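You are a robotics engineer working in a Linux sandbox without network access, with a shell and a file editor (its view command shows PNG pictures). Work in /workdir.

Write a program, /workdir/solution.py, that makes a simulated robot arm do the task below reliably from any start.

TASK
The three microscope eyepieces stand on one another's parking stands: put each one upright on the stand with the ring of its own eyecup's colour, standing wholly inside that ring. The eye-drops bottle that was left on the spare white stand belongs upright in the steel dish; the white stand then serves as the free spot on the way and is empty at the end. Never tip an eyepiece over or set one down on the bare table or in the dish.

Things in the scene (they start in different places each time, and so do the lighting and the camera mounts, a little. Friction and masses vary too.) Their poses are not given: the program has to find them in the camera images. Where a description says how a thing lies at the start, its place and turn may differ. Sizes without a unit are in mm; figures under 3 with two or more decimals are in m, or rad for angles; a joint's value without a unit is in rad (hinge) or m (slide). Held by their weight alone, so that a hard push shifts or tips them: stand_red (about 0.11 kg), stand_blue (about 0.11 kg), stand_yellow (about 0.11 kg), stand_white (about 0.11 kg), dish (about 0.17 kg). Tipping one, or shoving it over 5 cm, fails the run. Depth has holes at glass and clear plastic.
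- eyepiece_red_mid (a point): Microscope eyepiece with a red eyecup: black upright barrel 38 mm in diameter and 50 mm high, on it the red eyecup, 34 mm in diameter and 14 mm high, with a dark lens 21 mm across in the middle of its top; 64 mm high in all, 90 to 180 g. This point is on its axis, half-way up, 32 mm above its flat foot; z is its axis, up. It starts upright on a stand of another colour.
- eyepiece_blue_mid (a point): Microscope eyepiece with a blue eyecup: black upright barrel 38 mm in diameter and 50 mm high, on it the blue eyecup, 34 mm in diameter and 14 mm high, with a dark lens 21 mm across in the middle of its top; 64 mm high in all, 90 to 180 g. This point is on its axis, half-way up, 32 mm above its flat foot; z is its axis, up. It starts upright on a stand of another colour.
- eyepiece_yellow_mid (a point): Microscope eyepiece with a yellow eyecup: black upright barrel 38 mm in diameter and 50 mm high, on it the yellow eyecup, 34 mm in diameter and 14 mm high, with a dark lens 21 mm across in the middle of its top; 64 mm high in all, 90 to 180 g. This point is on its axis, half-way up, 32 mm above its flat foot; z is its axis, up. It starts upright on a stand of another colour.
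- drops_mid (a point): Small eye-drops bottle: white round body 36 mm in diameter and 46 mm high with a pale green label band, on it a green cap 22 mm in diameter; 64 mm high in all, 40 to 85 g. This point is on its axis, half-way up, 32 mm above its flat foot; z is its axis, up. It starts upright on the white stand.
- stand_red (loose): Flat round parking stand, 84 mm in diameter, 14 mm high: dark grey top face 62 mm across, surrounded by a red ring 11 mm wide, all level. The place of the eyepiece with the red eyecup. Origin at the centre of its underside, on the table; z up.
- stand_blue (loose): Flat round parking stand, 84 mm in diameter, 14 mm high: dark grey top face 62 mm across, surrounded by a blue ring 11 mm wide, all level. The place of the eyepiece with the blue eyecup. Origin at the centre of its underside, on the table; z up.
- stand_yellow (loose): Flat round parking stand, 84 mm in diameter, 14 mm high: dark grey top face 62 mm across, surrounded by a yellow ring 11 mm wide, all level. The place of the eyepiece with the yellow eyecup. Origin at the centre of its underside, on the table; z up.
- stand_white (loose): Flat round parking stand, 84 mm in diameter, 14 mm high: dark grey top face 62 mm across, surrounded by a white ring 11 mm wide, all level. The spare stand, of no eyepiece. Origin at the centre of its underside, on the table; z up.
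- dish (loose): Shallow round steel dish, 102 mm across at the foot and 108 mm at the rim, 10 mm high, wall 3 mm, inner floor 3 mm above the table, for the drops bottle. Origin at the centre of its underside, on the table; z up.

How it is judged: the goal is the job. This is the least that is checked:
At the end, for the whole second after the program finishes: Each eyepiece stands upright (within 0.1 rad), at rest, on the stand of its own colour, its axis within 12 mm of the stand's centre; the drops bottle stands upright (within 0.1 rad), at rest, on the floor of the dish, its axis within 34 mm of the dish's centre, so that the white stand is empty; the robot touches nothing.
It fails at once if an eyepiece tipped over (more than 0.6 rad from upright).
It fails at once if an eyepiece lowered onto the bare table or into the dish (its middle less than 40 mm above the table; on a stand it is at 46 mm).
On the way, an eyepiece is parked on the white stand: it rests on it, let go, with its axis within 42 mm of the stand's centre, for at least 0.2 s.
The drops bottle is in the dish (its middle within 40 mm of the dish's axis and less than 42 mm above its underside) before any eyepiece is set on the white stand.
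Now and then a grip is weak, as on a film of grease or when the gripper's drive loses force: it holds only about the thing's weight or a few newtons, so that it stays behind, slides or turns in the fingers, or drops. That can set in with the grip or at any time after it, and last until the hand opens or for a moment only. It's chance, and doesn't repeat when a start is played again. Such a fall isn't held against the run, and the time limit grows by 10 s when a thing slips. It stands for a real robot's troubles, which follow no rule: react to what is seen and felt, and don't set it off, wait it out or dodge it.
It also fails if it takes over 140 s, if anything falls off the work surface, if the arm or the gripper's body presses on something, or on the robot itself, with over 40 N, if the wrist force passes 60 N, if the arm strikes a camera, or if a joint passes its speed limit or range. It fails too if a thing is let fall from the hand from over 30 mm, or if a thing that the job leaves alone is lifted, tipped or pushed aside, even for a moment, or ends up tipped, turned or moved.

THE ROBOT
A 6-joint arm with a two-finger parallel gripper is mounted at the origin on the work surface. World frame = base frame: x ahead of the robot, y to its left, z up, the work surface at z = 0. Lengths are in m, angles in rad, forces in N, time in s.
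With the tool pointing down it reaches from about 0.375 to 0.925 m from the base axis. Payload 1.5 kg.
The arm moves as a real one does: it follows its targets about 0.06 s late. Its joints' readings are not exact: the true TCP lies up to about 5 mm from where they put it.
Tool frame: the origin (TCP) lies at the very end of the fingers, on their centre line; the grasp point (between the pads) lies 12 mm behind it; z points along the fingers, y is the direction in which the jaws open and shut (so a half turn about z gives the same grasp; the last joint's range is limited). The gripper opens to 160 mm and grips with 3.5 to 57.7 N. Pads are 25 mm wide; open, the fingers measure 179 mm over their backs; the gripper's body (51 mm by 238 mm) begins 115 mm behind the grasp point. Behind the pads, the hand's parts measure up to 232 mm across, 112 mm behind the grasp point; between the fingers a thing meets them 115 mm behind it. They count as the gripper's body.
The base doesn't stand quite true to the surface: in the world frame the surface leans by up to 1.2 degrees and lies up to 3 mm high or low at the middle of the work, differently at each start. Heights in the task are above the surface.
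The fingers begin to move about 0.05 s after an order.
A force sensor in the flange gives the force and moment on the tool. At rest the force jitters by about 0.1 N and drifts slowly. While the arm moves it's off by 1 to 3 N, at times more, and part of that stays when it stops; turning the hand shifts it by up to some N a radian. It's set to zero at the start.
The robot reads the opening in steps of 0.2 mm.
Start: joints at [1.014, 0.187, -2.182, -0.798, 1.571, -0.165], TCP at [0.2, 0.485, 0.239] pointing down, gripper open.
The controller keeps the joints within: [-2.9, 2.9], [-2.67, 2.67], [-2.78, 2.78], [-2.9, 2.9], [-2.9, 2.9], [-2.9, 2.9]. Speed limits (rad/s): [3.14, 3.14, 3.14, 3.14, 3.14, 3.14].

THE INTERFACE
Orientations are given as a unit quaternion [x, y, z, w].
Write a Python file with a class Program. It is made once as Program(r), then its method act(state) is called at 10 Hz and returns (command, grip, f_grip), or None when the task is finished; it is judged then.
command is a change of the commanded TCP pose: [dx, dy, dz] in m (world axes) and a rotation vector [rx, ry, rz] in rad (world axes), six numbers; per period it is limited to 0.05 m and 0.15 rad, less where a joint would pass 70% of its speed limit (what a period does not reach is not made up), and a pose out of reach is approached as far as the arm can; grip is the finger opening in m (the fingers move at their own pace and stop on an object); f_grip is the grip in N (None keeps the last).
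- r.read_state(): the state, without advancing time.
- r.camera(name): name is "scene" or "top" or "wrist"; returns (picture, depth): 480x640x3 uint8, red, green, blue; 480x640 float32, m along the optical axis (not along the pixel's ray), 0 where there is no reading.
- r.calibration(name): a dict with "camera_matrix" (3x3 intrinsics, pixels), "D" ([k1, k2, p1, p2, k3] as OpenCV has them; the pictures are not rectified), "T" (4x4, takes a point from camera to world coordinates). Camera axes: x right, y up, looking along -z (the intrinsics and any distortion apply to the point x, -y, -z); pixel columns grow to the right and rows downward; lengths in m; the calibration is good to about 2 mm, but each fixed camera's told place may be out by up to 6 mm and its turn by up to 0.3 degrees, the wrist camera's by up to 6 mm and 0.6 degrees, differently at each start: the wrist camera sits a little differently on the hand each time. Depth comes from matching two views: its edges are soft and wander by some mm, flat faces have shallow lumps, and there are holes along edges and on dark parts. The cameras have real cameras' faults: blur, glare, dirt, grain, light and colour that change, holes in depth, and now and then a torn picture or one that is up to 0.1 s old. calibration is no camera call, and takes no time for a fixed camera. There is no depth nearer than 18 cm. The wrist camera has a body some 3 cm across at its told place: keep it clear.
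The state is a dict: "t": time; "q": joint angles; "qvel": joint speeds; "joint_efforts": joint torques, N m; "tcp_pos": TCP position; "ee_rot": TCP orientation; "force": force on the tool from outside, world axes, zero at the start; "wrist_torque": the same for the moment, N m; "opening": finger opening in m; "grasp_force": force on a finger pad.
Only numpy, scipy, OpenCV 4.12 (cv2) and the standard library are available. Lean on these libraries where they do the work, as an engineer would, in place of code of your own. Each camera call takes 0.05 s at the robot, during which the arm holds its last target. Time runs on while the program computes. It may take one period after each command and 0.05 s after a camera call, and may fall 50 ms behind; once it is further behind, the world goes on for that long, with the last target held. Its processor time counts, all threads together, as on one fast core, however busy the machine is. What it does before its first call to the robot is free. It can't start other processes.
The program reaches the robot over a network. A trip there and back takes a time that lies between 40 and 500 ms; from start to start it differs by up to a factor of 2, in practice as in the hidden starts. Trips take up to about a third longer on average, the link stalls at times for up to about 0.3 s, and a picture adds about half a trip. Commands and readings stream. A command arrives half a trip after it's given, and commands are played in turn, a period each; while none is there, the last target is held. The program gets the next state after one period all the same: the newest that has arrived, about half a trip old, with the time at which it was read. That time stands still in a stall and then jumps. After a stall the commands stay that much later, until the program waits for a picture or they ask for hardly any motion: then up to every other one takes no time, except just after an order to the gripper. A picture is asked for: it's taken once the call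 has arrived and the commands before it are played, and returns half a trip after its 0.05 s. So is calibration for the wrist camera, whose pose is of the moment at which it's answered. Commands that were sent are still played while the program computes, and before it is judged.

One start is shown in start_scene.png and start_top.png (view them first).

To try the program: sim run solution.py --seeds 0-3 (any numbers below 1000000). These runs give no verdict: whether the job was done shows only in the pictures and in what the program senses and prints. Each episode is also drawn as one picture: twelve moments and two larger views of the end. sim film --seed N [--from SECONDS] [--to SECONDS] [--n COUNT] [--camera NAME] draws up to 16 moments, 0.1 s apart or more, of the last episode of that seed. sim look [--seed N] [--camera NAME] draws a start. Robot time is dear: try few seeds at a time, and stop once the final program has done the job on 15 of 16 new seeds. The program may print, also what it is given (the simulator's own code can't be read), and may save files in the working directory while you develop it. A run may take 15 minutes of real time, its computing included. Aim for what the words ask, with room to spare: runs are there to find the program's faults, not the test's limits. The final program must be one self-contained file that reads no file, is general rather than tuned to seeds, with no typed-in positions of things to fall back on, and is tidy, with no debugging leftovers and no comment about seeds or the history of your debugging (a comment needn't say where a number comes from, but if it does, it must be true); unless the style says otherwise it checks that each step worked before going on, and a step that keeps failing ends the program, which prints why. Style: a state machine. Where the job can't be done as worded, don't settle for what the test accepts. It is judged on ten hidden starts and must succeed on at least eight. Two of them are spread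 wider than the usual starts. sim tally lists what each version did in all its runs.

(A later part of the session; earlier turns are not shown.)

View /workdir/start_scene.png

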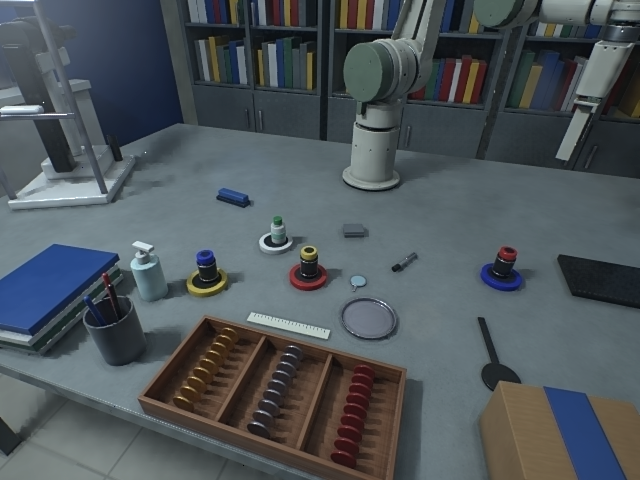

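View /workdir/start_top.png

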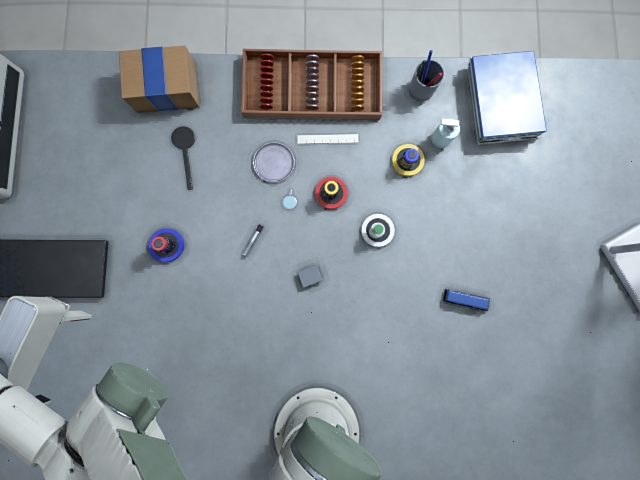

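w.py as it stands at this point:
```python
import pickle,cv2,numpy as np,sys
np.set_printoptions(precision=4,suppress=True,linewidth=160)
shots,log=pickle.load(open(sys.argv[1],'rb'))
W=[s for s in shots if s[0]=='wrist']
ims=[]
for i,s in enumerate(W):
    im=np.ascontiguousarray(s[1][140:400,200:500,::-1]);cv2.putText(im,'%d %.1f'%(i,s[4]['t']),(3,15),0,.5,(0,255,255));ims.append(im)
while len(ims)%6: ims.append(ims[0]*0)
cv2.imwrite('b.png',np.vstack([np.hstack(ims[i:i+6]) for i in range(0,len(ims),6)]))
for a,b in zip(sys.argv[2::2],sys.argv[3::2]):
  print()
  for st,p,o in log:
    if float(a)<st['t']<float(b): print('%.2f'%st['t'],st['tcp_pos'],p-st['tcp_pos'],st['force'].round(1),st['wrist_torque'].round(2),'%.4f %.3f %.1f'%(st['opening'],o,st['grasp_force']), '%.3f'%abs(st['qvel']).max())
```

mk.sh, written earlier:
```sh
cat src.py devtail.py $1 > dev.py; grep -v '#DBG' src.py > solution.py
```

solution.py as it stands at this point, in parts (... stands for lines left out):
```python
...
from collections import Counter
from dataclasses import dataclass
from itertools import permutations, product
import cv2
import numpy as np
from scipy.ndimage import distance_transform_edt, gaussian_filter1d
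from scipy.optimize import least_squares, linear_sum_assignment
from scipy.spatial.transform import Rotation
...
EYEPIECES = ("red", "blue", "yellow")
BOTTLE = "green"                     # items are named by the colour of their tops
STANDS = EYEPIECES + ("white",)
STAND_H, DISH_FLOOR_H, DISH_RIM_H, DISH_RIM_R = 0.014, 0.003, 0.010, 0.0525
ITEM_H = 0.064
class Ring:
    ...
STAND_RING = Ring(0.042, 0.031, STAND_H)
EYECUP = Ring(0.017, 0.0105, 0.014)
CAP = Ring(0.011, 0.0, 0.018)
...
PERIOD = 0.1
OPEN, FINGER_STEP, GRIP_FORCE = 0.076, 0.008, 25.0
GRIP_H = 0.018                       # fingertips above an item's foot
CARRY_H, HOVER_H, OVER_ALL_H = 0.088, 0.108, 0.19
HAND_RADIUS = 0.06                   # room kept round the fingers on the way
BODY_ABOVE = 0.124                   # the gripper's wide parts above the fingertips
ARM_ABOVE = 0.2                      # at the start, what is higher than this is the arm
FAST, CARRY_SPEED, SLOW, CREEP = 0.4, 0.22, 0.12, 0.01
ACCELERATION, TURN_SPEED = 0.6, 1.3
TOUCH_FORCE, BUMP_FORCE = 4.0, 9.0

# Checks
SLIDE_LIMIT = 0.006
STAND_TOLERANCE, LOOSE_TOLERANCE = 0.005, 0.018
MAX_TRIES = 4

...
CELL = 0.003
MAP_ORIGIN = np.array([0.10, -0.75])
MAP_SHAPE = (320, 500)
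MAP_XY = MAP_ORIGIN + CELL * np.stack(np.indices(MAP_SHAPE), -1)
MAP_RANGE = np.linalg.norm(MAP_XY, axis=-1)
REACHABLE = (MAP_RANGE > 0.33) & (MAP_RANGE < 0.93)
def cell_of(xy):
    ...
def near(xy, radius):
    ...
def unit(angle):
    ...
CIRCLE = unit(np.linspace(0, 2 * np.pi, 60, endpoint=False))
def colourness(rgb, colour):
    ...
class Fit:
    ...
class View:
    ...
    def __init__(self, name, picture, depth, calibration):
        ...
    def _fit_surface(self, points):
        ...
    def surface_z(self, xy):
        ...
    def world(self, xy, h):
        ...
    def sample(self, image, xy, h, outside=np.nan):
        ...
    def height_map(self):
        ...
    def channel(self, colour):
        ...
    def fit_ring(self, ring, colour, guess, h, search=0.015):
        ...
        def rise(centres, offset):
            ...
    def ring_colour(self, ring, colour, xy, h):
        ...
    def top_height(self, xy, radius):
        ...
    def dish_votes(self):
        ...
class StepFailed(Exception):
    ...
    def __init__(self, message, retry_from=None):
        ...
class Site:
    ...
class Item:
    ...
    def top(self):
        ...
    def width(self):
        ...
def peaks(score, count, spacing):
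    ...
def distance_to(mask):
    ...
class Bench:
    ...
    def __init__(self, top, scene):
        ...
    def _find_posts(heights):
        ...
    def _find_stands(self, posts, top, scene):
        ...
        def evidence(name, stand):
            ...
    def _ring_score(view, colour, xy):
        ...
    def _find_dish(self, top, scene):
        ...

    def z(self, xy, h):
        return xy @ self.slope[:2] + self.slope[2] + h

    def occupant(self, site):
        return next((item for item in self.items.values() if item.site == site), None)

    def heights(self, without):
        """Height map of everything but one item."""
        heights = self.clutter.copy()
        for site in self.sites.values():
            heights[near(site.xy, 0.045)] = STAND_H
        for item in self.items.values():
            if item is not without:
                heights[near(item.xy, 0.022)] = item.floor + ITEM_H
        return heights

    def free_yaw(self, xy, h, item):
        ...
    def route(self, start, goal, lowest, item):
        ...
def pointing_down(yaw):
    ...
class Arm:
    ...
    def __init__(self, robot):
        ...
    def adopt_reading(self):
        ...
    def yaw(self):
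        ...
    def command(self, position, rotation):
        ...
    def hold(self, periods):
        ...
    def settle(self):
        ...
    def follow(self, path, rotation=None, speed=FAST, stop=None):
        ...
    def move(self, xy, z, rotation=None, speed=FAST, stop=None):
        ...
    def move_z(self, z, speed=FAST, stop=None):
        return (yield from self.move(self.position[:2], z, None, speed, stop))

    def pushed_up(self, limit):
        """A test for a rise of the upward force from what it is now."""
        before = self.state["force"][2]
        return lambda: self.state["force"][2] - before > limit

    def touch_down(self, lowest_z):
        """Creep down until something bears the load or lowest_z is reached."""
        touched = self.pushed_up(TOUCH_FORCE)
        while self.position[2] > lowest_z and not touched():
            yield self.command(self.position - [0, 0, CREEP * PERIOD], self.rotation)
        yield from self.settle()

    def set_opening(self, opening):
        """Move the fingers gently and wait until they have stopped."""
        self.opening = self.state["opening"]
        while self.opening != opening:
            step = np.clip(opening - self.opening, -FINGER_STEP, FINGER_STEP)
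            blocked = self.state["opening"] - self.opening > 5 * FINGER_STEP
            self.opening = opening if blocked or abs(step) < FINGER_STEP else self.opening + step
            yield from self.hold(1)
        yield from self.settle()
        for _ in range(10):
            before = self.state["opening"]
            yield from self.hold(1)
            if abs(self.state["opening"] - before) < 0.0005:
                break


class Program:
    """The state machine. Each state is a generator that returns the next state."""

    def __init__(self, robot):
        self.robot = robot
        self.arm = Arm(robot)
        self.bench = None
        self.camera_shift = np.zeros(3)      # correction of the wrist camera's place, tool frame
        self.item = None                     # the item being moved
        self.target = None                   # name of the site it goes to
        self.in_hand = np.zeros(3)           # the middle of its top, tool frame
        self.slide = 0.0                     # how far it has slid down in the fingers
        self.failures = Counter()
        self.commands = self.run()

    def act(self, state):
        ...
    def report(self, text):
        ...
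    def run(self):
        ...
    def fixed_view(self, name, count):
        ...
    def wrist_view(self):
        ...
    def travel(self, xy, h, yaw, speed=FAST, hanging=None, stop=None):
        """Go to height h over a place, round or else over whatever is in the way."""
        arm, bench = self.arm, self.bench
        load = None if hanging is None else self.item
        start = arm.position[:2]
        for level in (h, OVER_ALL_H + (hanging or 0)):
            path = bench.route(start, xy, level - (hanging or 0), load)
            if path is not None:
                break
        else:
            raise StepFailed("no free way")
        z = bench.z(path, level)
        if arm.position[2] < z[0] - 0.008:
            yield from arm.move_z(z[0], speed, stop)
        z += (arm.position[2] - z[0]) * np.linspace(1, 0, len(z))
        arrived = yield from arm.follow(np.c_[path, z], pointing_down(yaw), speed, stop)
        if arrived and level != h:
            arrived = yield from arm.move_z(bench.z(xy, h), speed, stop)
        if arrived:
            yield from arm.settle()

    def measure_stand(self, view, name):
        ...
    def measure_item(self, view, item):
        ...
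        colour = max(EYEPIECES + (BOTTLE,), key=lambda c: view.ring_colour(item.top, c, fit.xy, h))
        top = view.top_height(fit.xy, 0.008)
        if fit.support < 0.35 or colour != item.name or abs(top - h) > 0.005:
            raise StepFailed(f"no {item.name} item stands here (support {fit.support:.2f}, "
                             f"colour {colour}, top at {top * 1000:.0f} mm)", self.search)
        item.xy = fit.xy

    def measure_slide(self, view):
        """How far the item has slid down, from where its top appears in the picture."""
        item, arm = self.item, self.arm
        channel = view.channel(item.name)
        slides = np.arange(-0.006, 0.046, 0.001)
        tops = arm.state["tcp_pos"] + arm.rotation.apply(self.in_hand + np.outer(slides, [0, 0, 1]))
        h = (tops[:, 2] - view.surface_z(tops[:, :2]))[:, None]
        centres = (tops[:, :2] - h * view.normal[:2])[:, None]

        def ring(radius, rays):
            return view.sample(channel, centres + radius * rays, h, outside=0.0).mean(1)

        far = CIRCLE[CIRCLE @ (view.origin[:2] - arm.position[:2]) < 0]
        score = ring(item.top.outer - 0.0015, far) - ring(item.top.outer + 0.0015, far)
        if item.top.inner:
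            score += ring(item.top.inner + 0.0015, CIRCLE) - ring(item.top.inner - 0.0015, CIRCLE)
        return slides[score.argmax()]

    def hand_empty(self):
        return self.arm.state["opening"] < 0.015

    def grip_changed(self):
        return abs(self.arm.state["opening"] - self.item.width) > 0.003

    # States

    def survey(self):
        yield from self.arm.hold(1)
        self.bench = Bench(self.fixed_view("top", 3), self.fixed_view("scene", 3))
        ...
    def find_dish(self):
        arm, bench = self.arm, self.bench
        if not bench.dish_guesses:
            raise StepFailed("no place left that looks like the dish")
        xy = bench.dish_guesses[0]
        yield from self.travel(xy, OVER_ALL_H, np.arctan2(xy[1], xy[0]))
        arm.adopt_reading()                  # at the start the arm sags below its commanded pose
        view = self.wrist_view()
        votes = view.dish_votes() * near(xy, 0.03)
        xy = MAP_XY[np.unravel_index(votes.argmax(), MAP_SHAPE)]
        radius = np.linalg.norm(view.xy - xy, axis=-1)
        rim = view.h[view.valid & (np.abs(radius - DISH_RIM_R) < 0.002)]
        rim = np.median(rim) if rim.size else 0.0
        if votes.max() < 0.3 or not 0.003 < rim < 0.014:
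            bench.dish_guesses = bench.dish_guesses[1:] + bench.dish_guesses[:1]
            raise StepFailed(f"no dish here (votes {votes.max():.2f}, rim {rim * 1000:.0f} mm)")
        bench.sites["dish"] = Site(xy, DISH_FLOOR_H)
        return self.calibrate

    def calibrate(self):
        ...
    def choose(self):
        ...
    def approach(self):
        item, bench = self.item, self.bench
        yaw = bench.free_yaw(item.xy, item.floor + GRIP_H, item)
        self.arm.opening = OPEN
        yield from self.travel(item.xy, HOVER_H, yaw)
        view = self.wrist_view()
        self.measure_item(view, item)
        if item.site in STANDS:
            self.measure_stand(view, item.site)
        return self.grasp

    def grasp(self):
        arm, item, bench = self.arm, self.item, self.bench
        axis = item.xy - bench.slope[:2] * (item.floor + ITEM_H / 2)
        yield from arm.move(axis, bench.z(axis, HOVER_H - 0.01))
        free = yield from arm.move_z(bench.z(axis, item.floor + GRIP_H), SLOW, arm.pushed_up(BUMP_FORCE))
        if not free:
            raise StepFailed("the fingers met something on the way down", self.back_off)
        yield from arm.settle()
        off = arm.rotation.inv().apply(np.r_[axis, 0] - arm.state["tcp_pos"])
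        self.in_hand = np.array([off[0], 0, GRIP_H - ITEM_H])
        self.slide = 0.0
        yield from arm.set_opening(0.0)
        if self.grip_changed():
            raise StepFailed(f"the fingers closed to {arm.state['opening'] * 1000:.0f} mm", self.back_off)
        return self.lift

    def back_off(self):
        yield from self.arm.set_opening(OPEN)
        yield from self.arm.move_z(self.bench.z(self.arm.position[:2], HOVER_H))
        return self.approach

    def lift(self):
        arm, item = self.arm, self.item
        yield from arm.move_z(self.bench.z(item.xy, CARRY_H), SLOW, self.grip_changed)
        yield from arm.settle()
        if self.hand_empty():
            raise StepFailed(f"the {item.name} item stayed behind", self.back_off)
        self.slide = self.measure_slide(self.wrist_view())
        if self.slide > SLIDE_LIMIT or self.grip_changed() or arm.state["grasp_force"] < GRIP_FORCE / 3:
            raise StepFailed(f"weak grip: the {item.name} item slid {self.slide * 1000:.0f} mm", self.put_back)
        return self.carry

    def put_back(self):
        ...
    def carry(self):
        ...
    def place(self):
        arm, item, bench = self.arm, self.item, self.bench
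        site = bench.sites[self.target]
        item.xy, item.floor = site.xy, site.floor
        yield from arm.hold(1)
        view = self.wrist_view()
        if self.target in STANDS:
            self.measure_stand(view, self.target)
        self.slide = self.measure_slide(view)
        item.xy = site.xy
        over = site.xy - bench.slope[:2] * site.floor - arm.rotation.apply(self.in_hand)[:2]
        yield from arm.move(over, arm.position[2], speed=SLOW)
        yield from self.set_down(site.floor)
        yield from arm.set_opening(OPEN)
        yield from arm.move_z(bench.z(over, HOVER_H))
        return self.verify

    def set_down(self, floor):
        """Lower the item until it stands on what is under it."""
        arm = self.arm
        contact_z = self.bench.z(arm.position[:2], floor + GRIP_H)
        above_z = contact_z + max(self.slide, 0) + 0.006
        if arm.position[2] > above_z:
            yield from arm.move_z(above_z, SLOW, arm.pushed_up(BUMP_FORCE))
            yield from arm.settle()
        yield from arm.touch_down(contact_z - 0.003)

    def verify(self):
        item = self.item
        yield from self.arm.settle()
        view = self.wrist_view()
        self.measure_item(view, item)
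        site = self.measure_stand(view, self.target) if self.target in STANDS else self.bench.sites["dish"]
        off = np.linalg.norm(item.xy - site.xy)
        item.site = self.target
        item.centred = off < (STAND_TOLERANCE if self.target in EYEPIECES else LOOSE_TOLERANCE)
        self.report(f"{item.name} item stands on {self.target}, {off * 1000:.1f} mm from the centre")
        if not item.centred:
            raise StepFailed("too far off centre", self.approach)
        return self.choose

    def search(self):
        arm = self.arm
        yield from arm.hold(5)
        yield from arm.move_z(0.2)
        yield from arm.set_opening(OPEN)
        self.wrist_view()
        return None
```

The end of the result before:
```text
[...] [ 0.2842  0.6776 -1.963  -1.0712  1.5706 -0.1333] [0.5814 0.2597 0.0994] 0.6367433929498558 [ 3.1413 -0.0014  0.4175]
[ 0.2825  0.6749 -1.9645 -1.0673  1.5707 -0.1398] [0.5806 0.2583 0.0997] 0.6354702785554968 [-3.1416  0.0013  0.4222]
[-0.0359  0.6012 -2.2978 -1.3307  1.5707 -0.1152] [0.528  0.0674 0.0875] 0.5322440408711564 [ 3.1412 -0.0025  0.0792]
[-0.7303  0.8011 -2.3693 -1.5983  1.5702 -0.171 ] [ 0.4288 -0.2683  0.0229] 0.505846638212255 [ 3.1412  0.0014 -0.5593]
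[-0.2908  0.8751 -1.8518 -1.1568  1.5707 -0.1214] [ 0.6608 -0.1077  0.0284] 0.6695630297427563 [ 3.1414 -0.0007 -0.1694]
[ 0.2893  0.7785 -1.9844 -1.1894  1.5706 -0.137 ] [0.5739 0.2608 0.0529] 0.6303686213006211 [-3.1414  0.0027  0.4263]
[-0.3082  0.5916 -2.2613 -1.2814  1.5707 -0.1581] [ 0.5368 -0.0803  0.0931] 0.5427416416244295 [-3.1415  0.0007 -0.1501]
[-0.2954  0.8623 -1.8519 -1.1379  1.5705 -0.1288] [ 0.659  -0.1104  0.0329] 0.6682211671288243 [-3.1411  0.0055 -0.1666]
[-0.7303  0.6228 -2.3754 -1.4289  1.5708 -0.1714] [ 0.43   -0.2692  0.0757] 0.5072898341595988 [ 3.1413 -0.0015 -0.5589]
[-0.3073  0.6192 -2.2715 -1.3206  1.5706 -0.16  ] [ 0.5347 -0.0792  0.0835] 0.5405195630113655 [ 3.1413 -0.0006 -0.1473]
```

```bash
cd /workdir; python3 - <<'E'
s=open('src.py').read()
def rep(a,b):
    global s
    assert s.count(a)==1,(s.count(a),a)
    s=s.replace(a,b)
def between(a,b,new):
    global s
    i=s.index(a); j=s.index(b,i) if b else len(s)
    s=s[:i]+new+s[j:]
between("        radius = np.linalg.norm(view.xy - xy, axis=-1)","        return self.calibrate",'''        floor = view.h[view.valid & (np.linalg.norm(view.xy - xy, axis=-1) < DISH_RIM_R) & (view.h < 0.1)]
        floor = np.median(floor) if floor.size else DISH_FLOOR_H
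        if votes.max() < 0.33 or abs(floor - DISH_FLOOR_H) > 0.003:
            bench.dish_guesses = bench.dish_guesses[1:] + bench.dish_guesses[:1]
            raise StepFailed(f"no dish here (rim votes {votes.max():.2f}, floor at {floor * 1000:.0f} mm)")
        bench.sites["dish"] = Site(xy, DISH_FLOOR_H)
        self.report(f"dish votes {votes.max():.2f} floor {floor:.4f} {xy} {bench.dish_guesses[0]}")  #DBG
''')
between("    def touch_down(","class Program",'''    def touch_down(self, lowest_z):
        """Creep down until something bears the load or lowest_z is reached."""
        touched = self.pushed_up(TOUCH_FORCE)
        while self.position[2] > lowest_z and not touched():
            yield self.command(self.position - [0, 0, CREEP * PERIOD], self.rotation)
        yield from self.settle()

    def close(self):
        """Bring the fingers gently to the item, then let them grip."""
        while self.opening > 0.03:
            self.opening -= FINGER_STEP
            yield from self.hold(1)
        self.opening = 0.0
        yield from self.settle()
        for _ in range(8):
            if self.state["grasp_force"] > 0.8 * GRIP_FORCE:
                break
            yield from self.hold(1)

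    def open(self):
        self.opening = min(OPEN, self.state["opening"] + FINGER_STEP)
        yield from self.hold(1)
        self.opening = OPEN
        for _ in range(20):
            yield from self.hold(1)
            if self.state["opening"] > OPEN - 0.02:
                return
        raise StepFailed("the fingers do not open")


''')
s=s.replace("arm.set_opening(OPEN)","arm.open()").replace("arm.set_opening(0.0)","arm.close()")
rep('''        self.in_hand = np.array([off[0], 0, GRIP_H - ITEM_H])
''','''        grip_h = arm.state["tcp_pos"][2] - bench.z(axis, item.floor)
        self.in_hand = np.array([off[0], 0, grip_h - ITEM_H])
''')
rep('''        if self.grip_changed():
            raise StepFailed(f"the fingers closed to {arm.state['opening'] * 1000:.0f} mm", self.back_off)
''','''        if not self.grip_sound():
            raise StepFailed(self.describe_grip(), self.back_off)
''')
rep('''    def grip_changed(self):
        return abs(self.arm.state["opening"] - self.item.width) > 0.003
''','''    def grip_sound(self):
        state = self.arm.state
        return abs(state["opening"] - self.item.width) < 0.003 and state["grasp_force"] > GRIP_FORCE / 2

    def describe_grip(self):
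        state = self.arm.state
        return (f"poor grip on the {self.item.name} item (opening {state['opening'] * 1000:.0f} mm, "
                f"force {state['grasp_force']:.0f} N, slid {self.slide * 1000:.0f} mm)")
''')
rep("SLOW, self.grip_changed)","SLOW, lambda: not self.grip_sound())")
between("        if self.slide > SLIDE_LIMIT","        return self.carry",'''        if self.slide > SLIDE_LIMIT or not self.grip_sound():
            raise StepFailed(self.describe_grip(), self.put_back)
''')
between("    def set_down(","    def verify",'''    def set_down(self, floor):
        """Lower the item until it stands on what is under it."""
        arm = self.arm
        contact_z = self.bench.z(arm.position[:2], floor + ITEM_H + self.in_hand[2])
        above_z = contact_z + 1.2 * max(self.slide, 0) + 0.004
        if arm.position[2] > above_z:
            yield from arm.move_z(above_z, SLOW, arm.pushed_up(BUMP_FORCE))
            yield from arm.settle()
        yield from arm.touch_down(contact_z - 0.0015)
        self.report(f"down at {arm.state['tcp_pos'][2]-contact_z:.4f} cmd {arm.position[2]-contact_z:.4f} f {arm.state['force'].round(1)}")  #DBG

''')
rep("0.4, 0.22, 0.12, 0.01","0.45, 0.24, 0.14, 0.008")
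rep("TOUCH_FORCE, BUMP_FORCE = 4.0","TOUCH_FORCE, BUMP_FORCE = 3.0")
rep('''        start = arm.position[:2]
''','''        start = arm.position[:2]
''')
rep('''        yield from arm.hold(1)
        view = self.wrist_view()
        if self.target in STANDS:''','''        view = self.wrist_view()
        if self.target in STANDS:''')
rep('''    def heights(self, without):''','''    def find_stray(self, view, item):
        """Where a view shows an item that got away: its pixels' places, heights and colour."""
        known = cv2.dilate(self.heights(item), np.ones((9, 9)))[cell_of(view.xy)]
        new = view.valid & (view.h > np.maximum(known + 0.008, 0.022)) & (view.h < 0.105)
        count, labels = cv2.connectedComponents(cv2.morphologyEx(new.astype(np.uint8), cv2.MORPH_CLOSE,
                                                                 np.ones((5, 5))))
        colour = view.channel(item.name)
        blobs = [new & (labels == label) for label in np.flatnonzero(np.bincount(labels[new]) > 40)]
        blobs = [blob for blob in blobs if np.ptp(view.xy[blob], axis=0).max() < 0.13
                 and np.percentile(colour[blob], 92) > 0.08]
        if not blobs:
            return None
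        blob = max(blobs, key=lambda blob: colour[blob].sum())
        return view.xy[blob], view.h[blob], colour[blob]

    def heights(self, without):''')
between("    def search(",None,'''    def search(self):
        """Look for an item that is not where it should be."""
        arm, item, bench = self.arm, self.item, self.bench
        item.site, item.centred = None, False
        yield from arm.open()
        yield from self.travel(item.xy, OVER_ALL_H, np.arctan2(item.xy[1], item.xy[0]))
        stray = bench.find_stray(self.wrist_view(), item)
        if stray is None:
            raise StepFailed(f"the {item.name} item is not in sight", self.search_widely)
        xy, h, colour = stray
        top = np.percentile(h, 95)
        item.xy = np.median(xy[h > top - 0.008], axis=0)
        self.report(f"stray {item.xy} {top}")  #DBG
        if top < ITEM_H - 0.005:
            return None
        item.floor = max(top - ITEM_H, 0)
        self.report(f"the {item.name} item stands {item.floor * 1000:.0f} mm above the table")
        return self.approach

    def search_widely(self):
        """Take the arm out of the top camera's way and look over the whole surface."""
        yield from self.travel(self.home, OVER_ALL_H, np.arctan2(self.home[1], self.home[0]))
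        stray = self.bench.find_stray(self.fixed_view("top", 3), self.item)
        if stray is None:
            raise StepFailed(f"the {self.item.name} item is nowhere to be seen")
        self.item.xy = np.median(stray[0], axis=0)
        return self.search
''')
rep("        self.bench = None\n","        self.home = self.arm.position[:2]\n        self.bench = None\n")
open('src.py','w').write(s)
E
sh mk.sh; sim run dev.py --seeds 3-6
```

```text
seed 3: ran (82.07 s, 2.34 s of it while the program computed)
  peaks (forces smoothed over 0.04 s; joint_speed as a share of its limit): {'wrist_N': 9.21, 'joint_speed': 0.41}
  printed:
       0.1 s  yellow item on red, red item on blue, blue item on yellow, green item on white
       4.1 s  dish votes 0.68 floor 0.0030 [0.631 0.174] [0.637 0.165]
      10.5 s  wrist camera offset [ 0.9 -0. ] mm
      14.9 s  slide 0.0040 open 0.0355 f 25.0
      18.6 s  slide 0.0000 open 0.0355 f 25.0
      21.0 s  down at 0.0001 cmd -0.0016 f [-1.  -1.1  5.3]
      22.7 s  green item stands on dish, 2.4 mm from the centre
      28.2 s  slide 0.0000 open 0.0375 f 25.0
      30.1 s  slide 0.0010 open 0.0375 f 25.0
      32.6 s  down at 0.0001 cmd -0.0020 f [-2.  -1.4  7.9]
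      34.0 s  yellow item stands on white, 2.7 mm from the centre
      40.4 s  grasp failed: poor grip on the red item (opening 38 mm, force 11 N, slid 0 mm)
      45.7 s  slide 0.0000 open 0.0375 f 25.0
      49.7 s  slide 0.0000 open 0.0375 f 25.0
      52.1 s  down at -0.0001 cmd -0.0016 f [-1.3 -1.8  5.4]
      53.5 s  red item stands on red, 2.3 mm from the centre
      59.5 s  slide 0.0000 open 0.0375 f 25.0
      64.4 s  slide 0.0000 open 0.0375 f 25.0
      66.9 s  down at 0.0001 cmd -0.0016 f [-1.5 -1.1  8.4]
      68.4 s  blue item stands on blue, 2.1 mm from the centre
      74.9 s  slide 0.0010 open 0.0375 f 25.0
      76.5 s  slide 0.0010 open 0.0375 f 25.0
      79.0 s  down at 0.0002 cmd -0.0012 f [-2.  -1.3  6.5]
      80.4 s  yellow item stands on yellow, 1.6 mm from the centre
      80.4 s  done: every eyepiece is on its own stand and the bottle is in the dish
    data/r225252_6610.pkl
seed 4: ran (75.66 s, 2.2 s of it while the program computed)
  peaks (forces smoothed over 0.04 s; joint_speed as a share of its limit): {'wrist_N': 10.53, 'joint_speed': 0.41}
  printed:
       0.1 s  yellow item on red, red item on blue, blue item on yellow, green item on white
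       5.5 s  dish votes 0.72 floor 0.0029 [ 0.529 -0.333] [ 0.523 -0.336]
      11.3 s  wrist camera offset [-0.1 -0.4] mm
      15.7 s  slide 0.0050 open 0.0355 f 25.0
      20.7 s  slide 0.0040 open 0.0355 f 25.0
      23.7 s  down at -0.0001 cmd -0.0016 f [0.9 5.6 6.7]
      25.4 s  green item stands on dish, 1.6 mm from the centre
      31.3 s  slide 0.0030 open 0.0375 f 25.0
      34.4 s  slide 0.0020 open 0.0375 f 25.0
      37.0 s  down at -0.0000 cmd -0.0016 f [-1.1  2.1  7. ]
      38.6 s  red item stands on white, 1.1 mm from the centre
      44.5 s  slide 0.0020 open 0.0375 f 25.0
      46.5 s  slide 0.0020 open 0.0375 f 25.0
      49.1 s  down at -0.0007 cmd -0.0016 f [0.4 4.  2.2]
      50.6 s  blue item stands on blue, 1.3 mm from the centre
      56.3 s  slide 0.0020 open 0.0375 f 25.0
      58.5 s  slide 0.0010 open 0.0375 f 25.0
      61.1 s  down at 0.0004 cmd -0.0012 f [-1.5  3.   9.4]
      62.6 s  yellow item stands on yellow, 1.3 mm from the centre
      68.4 s  slide 0.0020 open 0.0375 f 25.0
      70.1 s  slide 0.0010 open 0.0375 f 25.0
      72.5 s  down at 0.0000 cmd -0.0012 f [-0.8  2.5  4.6]
      74.0 s  red item stands on red, 1.4 mm from the centre
      74.0 s  done: every eyepiece is on its own stand and the bottle is in the dish
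    data/r225249_6608.pkl
seed 5: ran (79.22 s, 2.23 s of it while the program computed)
  peaks (forces smoothed over 0.04 s; joint_speed as a share of its limit): {'wrist_N': 13.35, 'joint_speed': 0.41}
  printed:
       0.1 s  yellow item on red, red item on blue, blue item on yellow, green item on white
       4.3 s  dish votes 0.66 floor 0.0030 [0.535 0.009] [0.526 0.003]
      10.6 s  wrist camera offset [-3.6 -2.1] mm
      15.1 s  slide 0.0020 open 0.0355 f 24.9
      17.6 s  slide 0.0010 open 0.0355 f 24.9
      20.2 s  down at 0.0001 cmd -0.0012 f [ 0.8 -1.   7.9]
      21.9 s  green item stands on dish, 0.9 mm from the centre
      27.5 s  slide 0.0000 open 0.0375 f 24.9
      30.3 s  slide 0.0000 open 0.0375 f 24.9
      32.8 s  down at 0.0001 cmd -0.0016 f [ 1.7 -1.2  7.5]
      34.3 s  red item stands on white, 1.5 mm from the centre
      41.3 s  slide 0.0000 open 0.0375 f 24.9
      44.9 s  slide 0.0000 open 0.0375 f 24.9
      47.3 s  down at 0.0002 cmd -0.0016 f [ 0.8 -0.8  7.3]
      48.8 s  blue item stands on blue, 1.4 mm from the centre
      55.0 s  slide 0.0030 open 0.0375 f 24.9
      60.2 s  slide 0.0040 open 0.0375 f 25.0
      63.1 s  down at -0.0005 cmd -0.0016 f [ 1.5 -1.   4.1]
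      64.6 s  yellow item stands on yellow, 1.3 mm from the centre
      71.7 s  slide 0.0010 open 0.0375 f 24.9
      73.7 s  slide 0.0000 open 0.0375 f 24.9
      76.1 s  down at 0.0002 cmd -0.0016 f [ 1.3 -0.5 12.5]
      77.6 s  red item stands on red, 0.9 mm from the centre
      77.6 s  done: every eyepiece is on its own stand and the bottle is in the dish
    data/r225252_6606.pkl
seed 6: ran (86.12 s, 2.08 s of it while the program computed)
  peaks (forces smoothed over 0.04 s; joint_speed as a share of its limit): {'wrist_N': 12.09, 'joint_speed': 0.41}
  printed:
       0.1 s  yellow item on red, red item on blue, blue item on yellow, green item on white
       3.7 s  dish votes 0.64 floor 0.0030 [0.418 0.246] [0.418 0.246]
      10.6 s  wrist camera offset [ 1.5 -1.9] mm
      15.2 s  slide 0.0040 open 0.0355 f 25.0
      19.9 s  slide 0.0010 open 0.0355 f 25.0
      22.6 s  down at 0.0001 cmd -0.0012 f [-0.8 -2.2  9.4]
      24.3 s  green item stands on dish, 0.8 mm from the centre
      29.9 s  grasp failed: poor grip on the red item (opening 38 mm, force 6 N, slid 0 mm)
      35.5 s  slide 0.0010 open 0.0375 f 25.0
      39.2 s  slide 0.0020 open 0.0375 f 25.0
      42.0 s  down at 0.0002 cmd -0.0016 f [-0.  -3.2  9.7]
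      43.6 s  red item stands on white, 1.5 mm from the centre
      49.5 s  slide 0.0020 open 0.0375 f 25.0
      52.3 s  slide 0.0020 open 0.0375 f 25.0
      55.0 s  down at -0.0002 cmd -0.0016 f [ 0.4 -2.8  6. ]
      56.6 s  blue item stands on blue, 0.7 mm from the centre
      63.7 s  slide 0.0030 open 0.0375 f 25.0
      67.1 s  slide 0.0030 open 0.0375 f 25.0
      70.2 s  down at -0.0002 cmd -0.0020 f [-0.5 -3.1 12. ]
      71.7 s  yellow item stands on yellow, 1.4 mm from the centre
      77.4 s  slide 0.0030 open 0.0375 f 25.0
      80.0 s  slide 0.0020 open 0.0375 f 25.0
      82.7 s  down at 0.0001 cmd -0.0008 f [ 0.4 -3.9  7.8]
      84.4 s  red item stands on red, 0.7 mm from the centre
      84.4 s  done: every eyepiece is on its own stand and the bottle is in the dish
    data/r225256_6607.pkl
seed 3 drawn, picture: /workdir/pics/film_8_3.png
seed 4 drawn, picture: /workdir/pics/film_8_4.png
seed 5 drawn, picture: /workdir/pics/film_8_5.png
seed 6 drawn, picture: /workdir/pics/film_8_6.png
4 run
```

```bash
cd /workdir; cat > ends.py <<'E'
import cv2,sys,numpy as np
I=[]
for f in sys.argv[1:]:
    im=cv2.imread(f); a=im[450:675,900:1200]; a=cv2.resize(a[70:190,30:290],None,fx=2.3,fy=2.3,interpolation=cv2.INTER_CUBIC); b=cv2.resize(im[760:1000,700:1100],(460,276))
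    r=np.hstack([a,b]); cv2.putText(r,f[5:],(3,15),0,.5,(0,255,255)); I.append(r)
if len(I)%2: I.append(I[0]*0)
cv2.imwrite('a.png',np.vstack([np.hstack(I[i:i+2]) for i in range(0,len(I),2)]))
E
python3 ends.py pics/film_8_*; cat > g.py <<'E'
import pickle,glob,sys
for f in sys.argv[1:]:
    shots,log=pickle.load(open(f,'rb'));print(f)
    print(' '.join('%.1f:%.1f/%.1f'%(st['t'],st['grasp_force'],st['opening']*1e3) for st,p,o in log if o==0 and st['opening']<0.0385 and st['grasp_force']<23))
E
python3 g.py data/r2252*
```

View /workdir/a.png

```text
data/r225249_6608.pkl
14.4:0.0/37.5 30.0:14.1/37.7 43.0:1.3/37.9 55.0:14.9/37.7 67.1:15.0/37.7
data/r225252_6606.pkl
13.8:0.0/37.9 26.2:5.0/37.9 40.0:4.1/37.9 53.6:4.5/37.9 70.3:4.5/37.9
data/r225252_6610.pkl
13.6:0.0/37.9 26.9:1.5/37.9 39.3:15.2/37.7 39.5:11.1/37.7 39.6:10.9/37.7 39.8:10.9/37.7 39.9:10.9/37.7 40.0:10.9/37.7 40.0:10.9/37.7 40.1:10.9/37.7 40.2:10.9/37.7 44.4:15.2/37.7 58.2:3.8/37.9 73.6:2.7/37.9
data/r225256_6607.pkl
29.1:6.6/37.9 29.2:6.2/37.9 29.3:6.2/37.9 29.4:6.2/37.9 29.5:6.2/37.9 29.6:6.2/37.9 29.7:6.2/37.9 29.8:6.2/37.9 48.0:0.4/38.2 62.4:0.4/38.2 76.0:0.0/38.2
```

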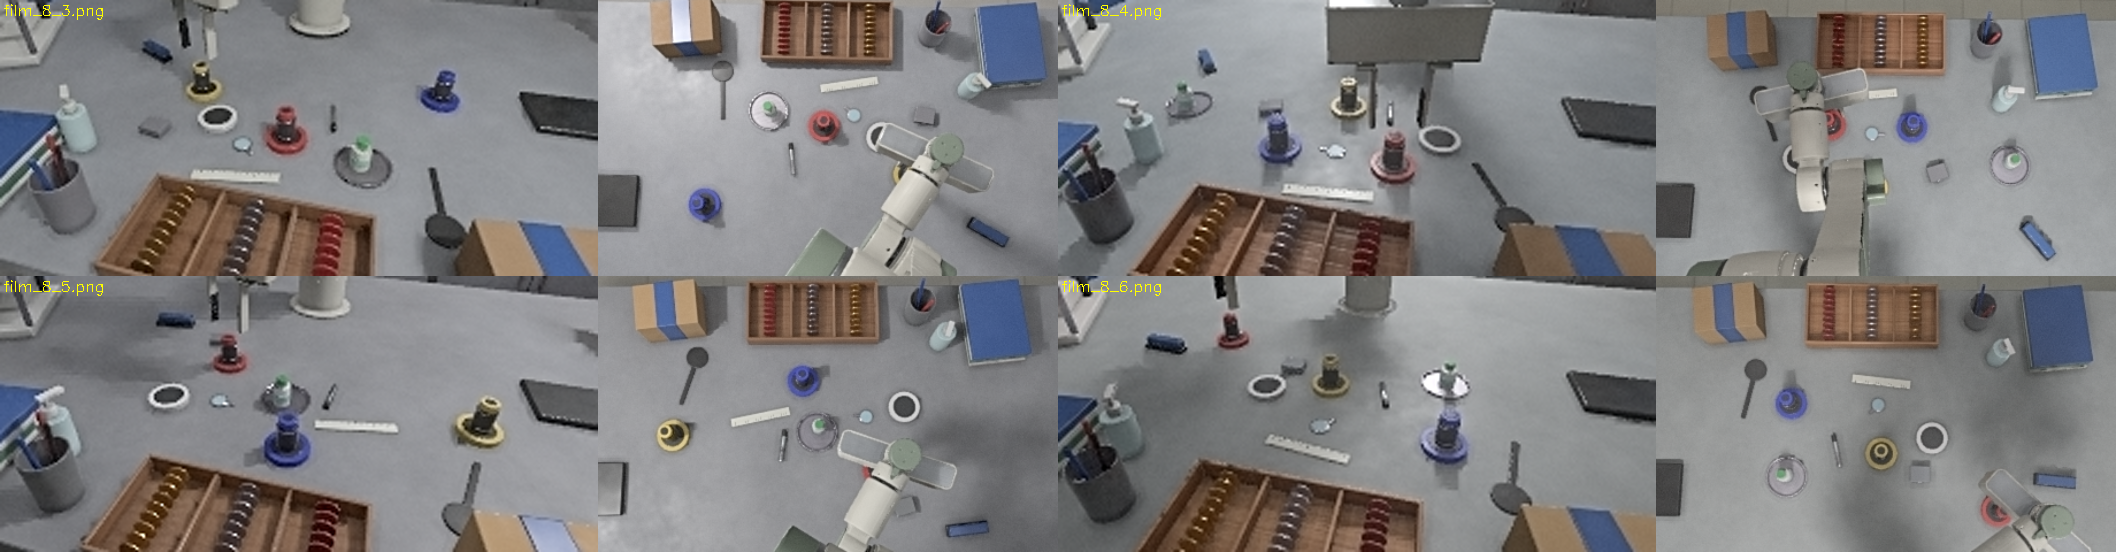

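```bash
cd /workdir; python3 - <<'E'
s=open('src.py').read()
def rep(a,b):
    global s
    assert s.count(a)==1,(s.count(a),a)
    s=s.replace(a,b)
rep('''            raise StepFailed(self.describe_grip(), self.back_off)
''','''            raise StepFailed(self.describe_grip(), self.back_off)
        self.in_hand[2] += self.measure_slide(self.wrist_view())
''') if 0 else None
rep('''            raise StepFailed(self.describe_grip(), self.back_off)
''','''            raise StepFailed(self.describe_grip(), self.back_off)
        self.slide_zero = np.clip(self.apparent_slide(self.wrist_view()), -0.008, 0.008)
''')
s=s.replace("self.slide = self.measure_slide(self.wrist_view())","self.slide = self.apparent_slide(self.wrist_view()) - self.slide_zero")
s=s.replace("self.slide = self.measure_slide(view)","self.slide = self.apparent_slide(view) - self.slide_zero")
s=s.replace("def measure_slide","def apparent_slide")
rep("        self.failures = Counter()","        self.slide_zero = 0.0                # what the camera reads for no slide\n        self.failures = Counter()")
rep("np.arange(-0.006, 0.046, 0.001)","np.arange(-0.008, 0.05, 0.001)")
rep("0.45, 0.24, 0.14","0.45, 0.21, 0.14")
open('src.py','w').write(s)
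E
cat > drop.py <<'E'
_Q=Program
class Program(_Q):
    done=(); k=None
    def carry(s):
        key=(s.item.name,s.target)
        if key not in s.done:
            s.done+=(key,); d=np.linalg.norm(s.bench.sites[s.target].xy-s.arm.position[:2]); s.k=int(d*1.875/CARRY_SPEED*10*(0.3+0.1*len(s.done)))
        return (yield from _Q.carry(s))
    def act(s,st):
        c=_Q.act(s,st)
        if c is not None and s.k is not None:
            s.k-=1
            if -3<s.k<=0: c=(c[0],s.item.width+0.001,c[2])
        return c
E
sh mk.sh drop.py; sim run dev.py --seeds 7-8
```

```text
seed 7: ran (22.52 s, 1.07 s of it while the program computed)
  peaks (forces smoothed over 0.04 s; joint_speed as a share of its limit): {'wrist_N': 5.18, 'joint_speed': 0.41}
  printed:
       0.1 s  yellow item on red, red item on blue, blue item on yellow, green item on white
       4.4 s  dish votes 0.67 floor 0.0031 [0.568 0.147] [0.571 0.147]
      11.2 s  wrist camera offset [1.8 0.8] mm
      16.5 s  slide 0.0010 open 0.0355 f 24.9
      18.5 s  carry failed: the green item dropped
      20.9 s  stray [ 0.34681211 -0.04956677] 0.036421661514207476
    data/r225331_14871.pkl
seed 8: ran (26.61 s, 1.23 s of it while the program computed)
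  peaks (forces smoothed over 0.04 s; joint_speed as a share of its limit): {'wrist_N': 3.64, 'joint_speed': 0.41}
  printed:
       0.1 s  yellow item on red, red item on blue, blue item on yellow, green item on white
       4.7 s  dish votes 0.68 floor 0.0029 [0.631 0.171] [0.634 0.168]
      10.8 s  wrist camera offset [2.6 0.5] mm
      15.2 s  grasp failed: poor grip on the green item (opening 36 mm, force 1 N, slid 0 mm)
      21.4 s  slide 0.0010 open 0.0355 f 25.0
      22.6 s  carry failed: the green item dropped
      24.9 s  stray [0.59311183 0.06057544] 0.03642593659217344
    data/r225334_14873.pkl
seed 7 drawn, picture: /workdir/pics/film_10_7.png
seed 8 drawn, picture: /workdir/pics/film_10_8.png
2 run
```

```bash
cd /workdir; sim film --seed 7 --from 17.6 --to 19.1 --n 16; python3 w.py data/r225331_14871.pkl 17.5 19.5
```

View /workdir/pics/film_10_7.png

```text
picture: /workdir/pics/part_0_7.png

17.52 [ 0.3903 -0.1466  0.0877] [-0.0012  0.02    0.0004] [-0.9 -3.4 -1.5] [-0.07  0.02 -0.04] 0.0355 0.000 24.9 0.131
17.62 [ 0.39   -0.1392  0.088 ] [-0.0006  0.0241  0.0003] [ 0.  -3.7 -0.4] [-0.08  0.01 -0.02] 0.0355 0.000 24.9 0.173
17.73 [ 0.3898 -0.13    0.0883] [0.0006 0.0281 0.0002] [-1.  -3.2 -0.8] [-0.05  0.   -0.05] 0.0355 0.000 24.9 0.219
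17.82 [ 0.3899 -0.119   0.0885] [0.0026 0.0318 0.0003] [ 0.2 -3.2 -1.8] [-0.07  0.01 -0.04] 0.0355 0.000 24.9 0.270
17.93 [ 0.3906 -0.1062  0.0885] [0.0055 0.0349 0.0005] [-0.1 -2.6 -0.7] [-0.04  0.04 -0.03] 0.0355 0.000 24.9 0.322
18.02 [ 0.3923 -0.0918  0.0886] [0.009  0.0375 0.0007] [ 0.1 -3.5  0.6] [-0.04  0.01 -0.03] 0.0355 0.000 24.9 0.375
18.12 [ 0.3953 -0.0762  0.0887] [0.013  0.0392 0.0009] [-1.2 -2.3 -0.4] [-0.04 -0.01 -0.02] 0.0367 0.000 0.0 0.419
18.23 [ 0.399  -0.0592  0.0886] [0.018  0.0396 0.0013] [ 0.1 -2.8  0.5] [-0.02  0.04 -0.03] 0.0370 0.000 0.0 0.456
18.32 [ 0.4053 -0.0419  0.0889] [0.0221 0.0396 0.0014] [-1.7 -2.4  0.2] [-0.03  0.02 -0.03] 0.0370 0.000 0.0 0.475
18.43 [ 0.4134 -0.0245  0.0891] [0.0257 0.0388 0.0014] [-0.7 -3.1  0.4] [-0.08  0.02 -0.05] 0.0301 0.000 0.0 0.477
18.52 [ 0.4232 -0.0071  0.0894] [0.0159 0.0214 0.0011] [-0.3 -1.9  0.6] [-0.06  0.02 -0.02] 0.0117 0.020 0.0 0.459
18.62 [0.4344 0.0098 0.0897] [0.0047 0.0046 0.0009] [ 0.3 -2.2 -1.4] [-0.03  0.03 -0.01] 0.0015 0.076 0.0 0.427
18.73 [0.4416 0.0164 0.0914] [-0.0024 -0.0021 -0.0009] [ 0.6 -2.5  2.1] [-0.1  -0.11 -0.02] 0.0076 0.076 0.0 0.128
18.82 [0.4384 0.0149 0.0901] [ 0.0007 -0.0006  0.0005] [-0.6 -1.5  0.5] [-0.    0.06 -0.02] 0.0248 0.076 0.0 0.040
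18.93 [0.4383 0.0138 0.09  ] [0.0008 0.0005 0.0005] [-0.7 -2.6  0.3] [-0.06  0.04 -0.02] 0.0448 0.076 0.0 0.010
19.02 [0.4384 0.0135 0.09  ] [0.0007 0.0008 0.0014] [-0.3 -3.1 -0.4] [-0.08  0.03 -0.03] 0.0649 0.076 0.0 0.008
19.12 [0.4386 0.0135 0.0901] [0.0005 0.0008 0.0063] [ 0.  -3.3 -0.8] [-0.08  0.02 -0.03] 0.0747 0.076 0.0 0.009
19.23 [0.4388 0.0134 0.0905] [0.0003 0.0009 0.0167] [-0.1 -3.  -0.8] [-0.08  0.03 -0.02] 0.0759 0.076 0.0 0.048
19.32 [0.4379 0.0134 0.0927] [0.0013 0.0009 0.0302] [-0.5 -3.2 -1.8] [-0.11  0.08 -0.02] 0.0760 0.076 0.0 0.261
19.43 [0.4375 0.0134 0.1008] [0.0016 0.0009 0.0407] [-1.9 -4.2 -2.5] [-0.15  0.09 -0.02] 0.0760 0.076 0.0 0.536
```

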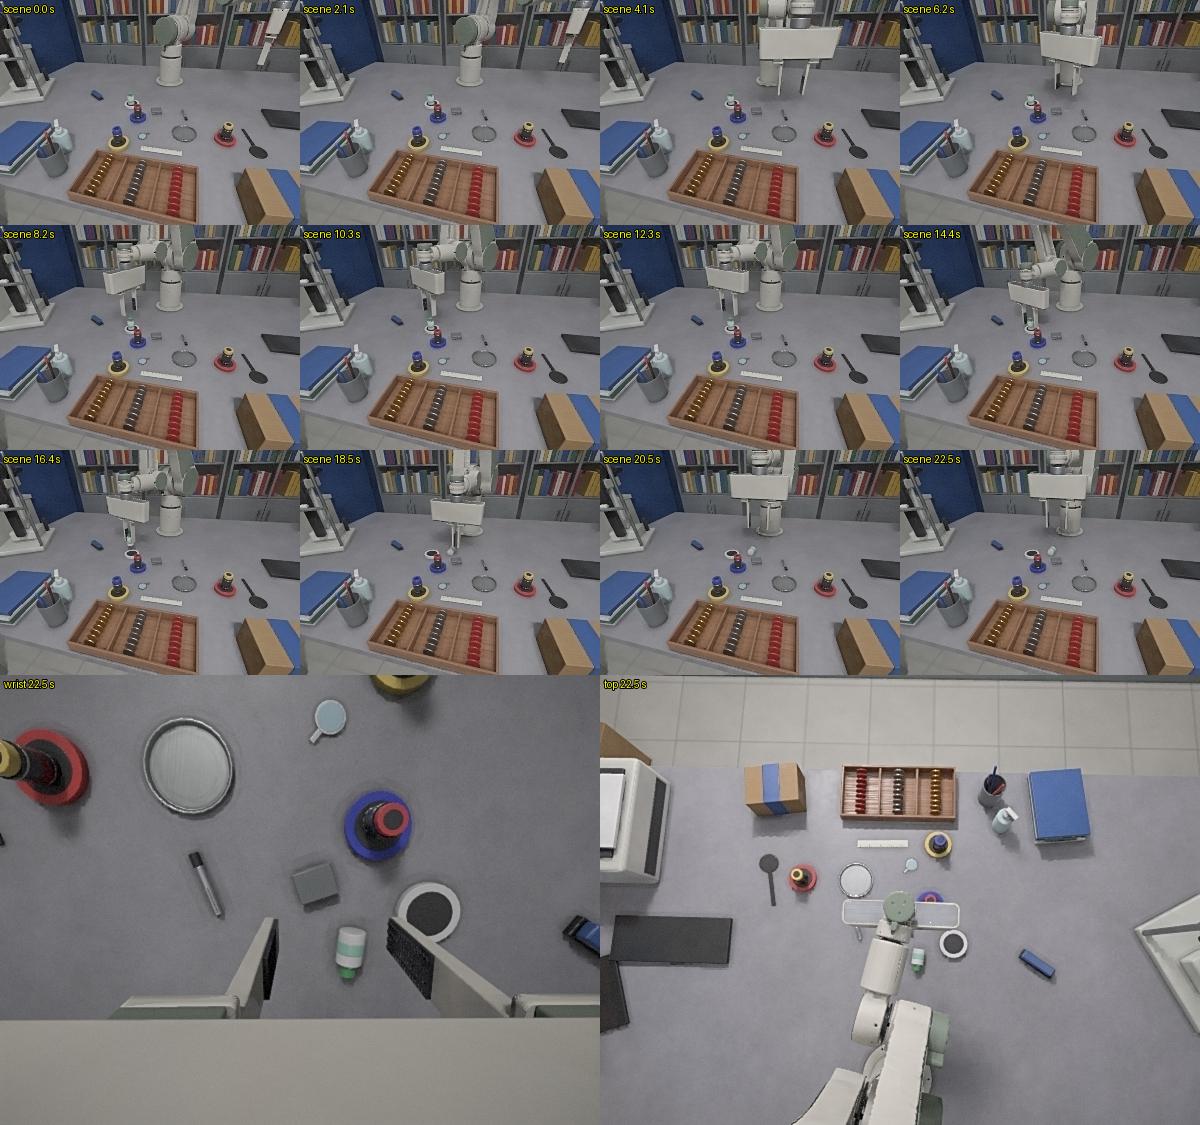

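View /workdir/pics/part_0_7.png

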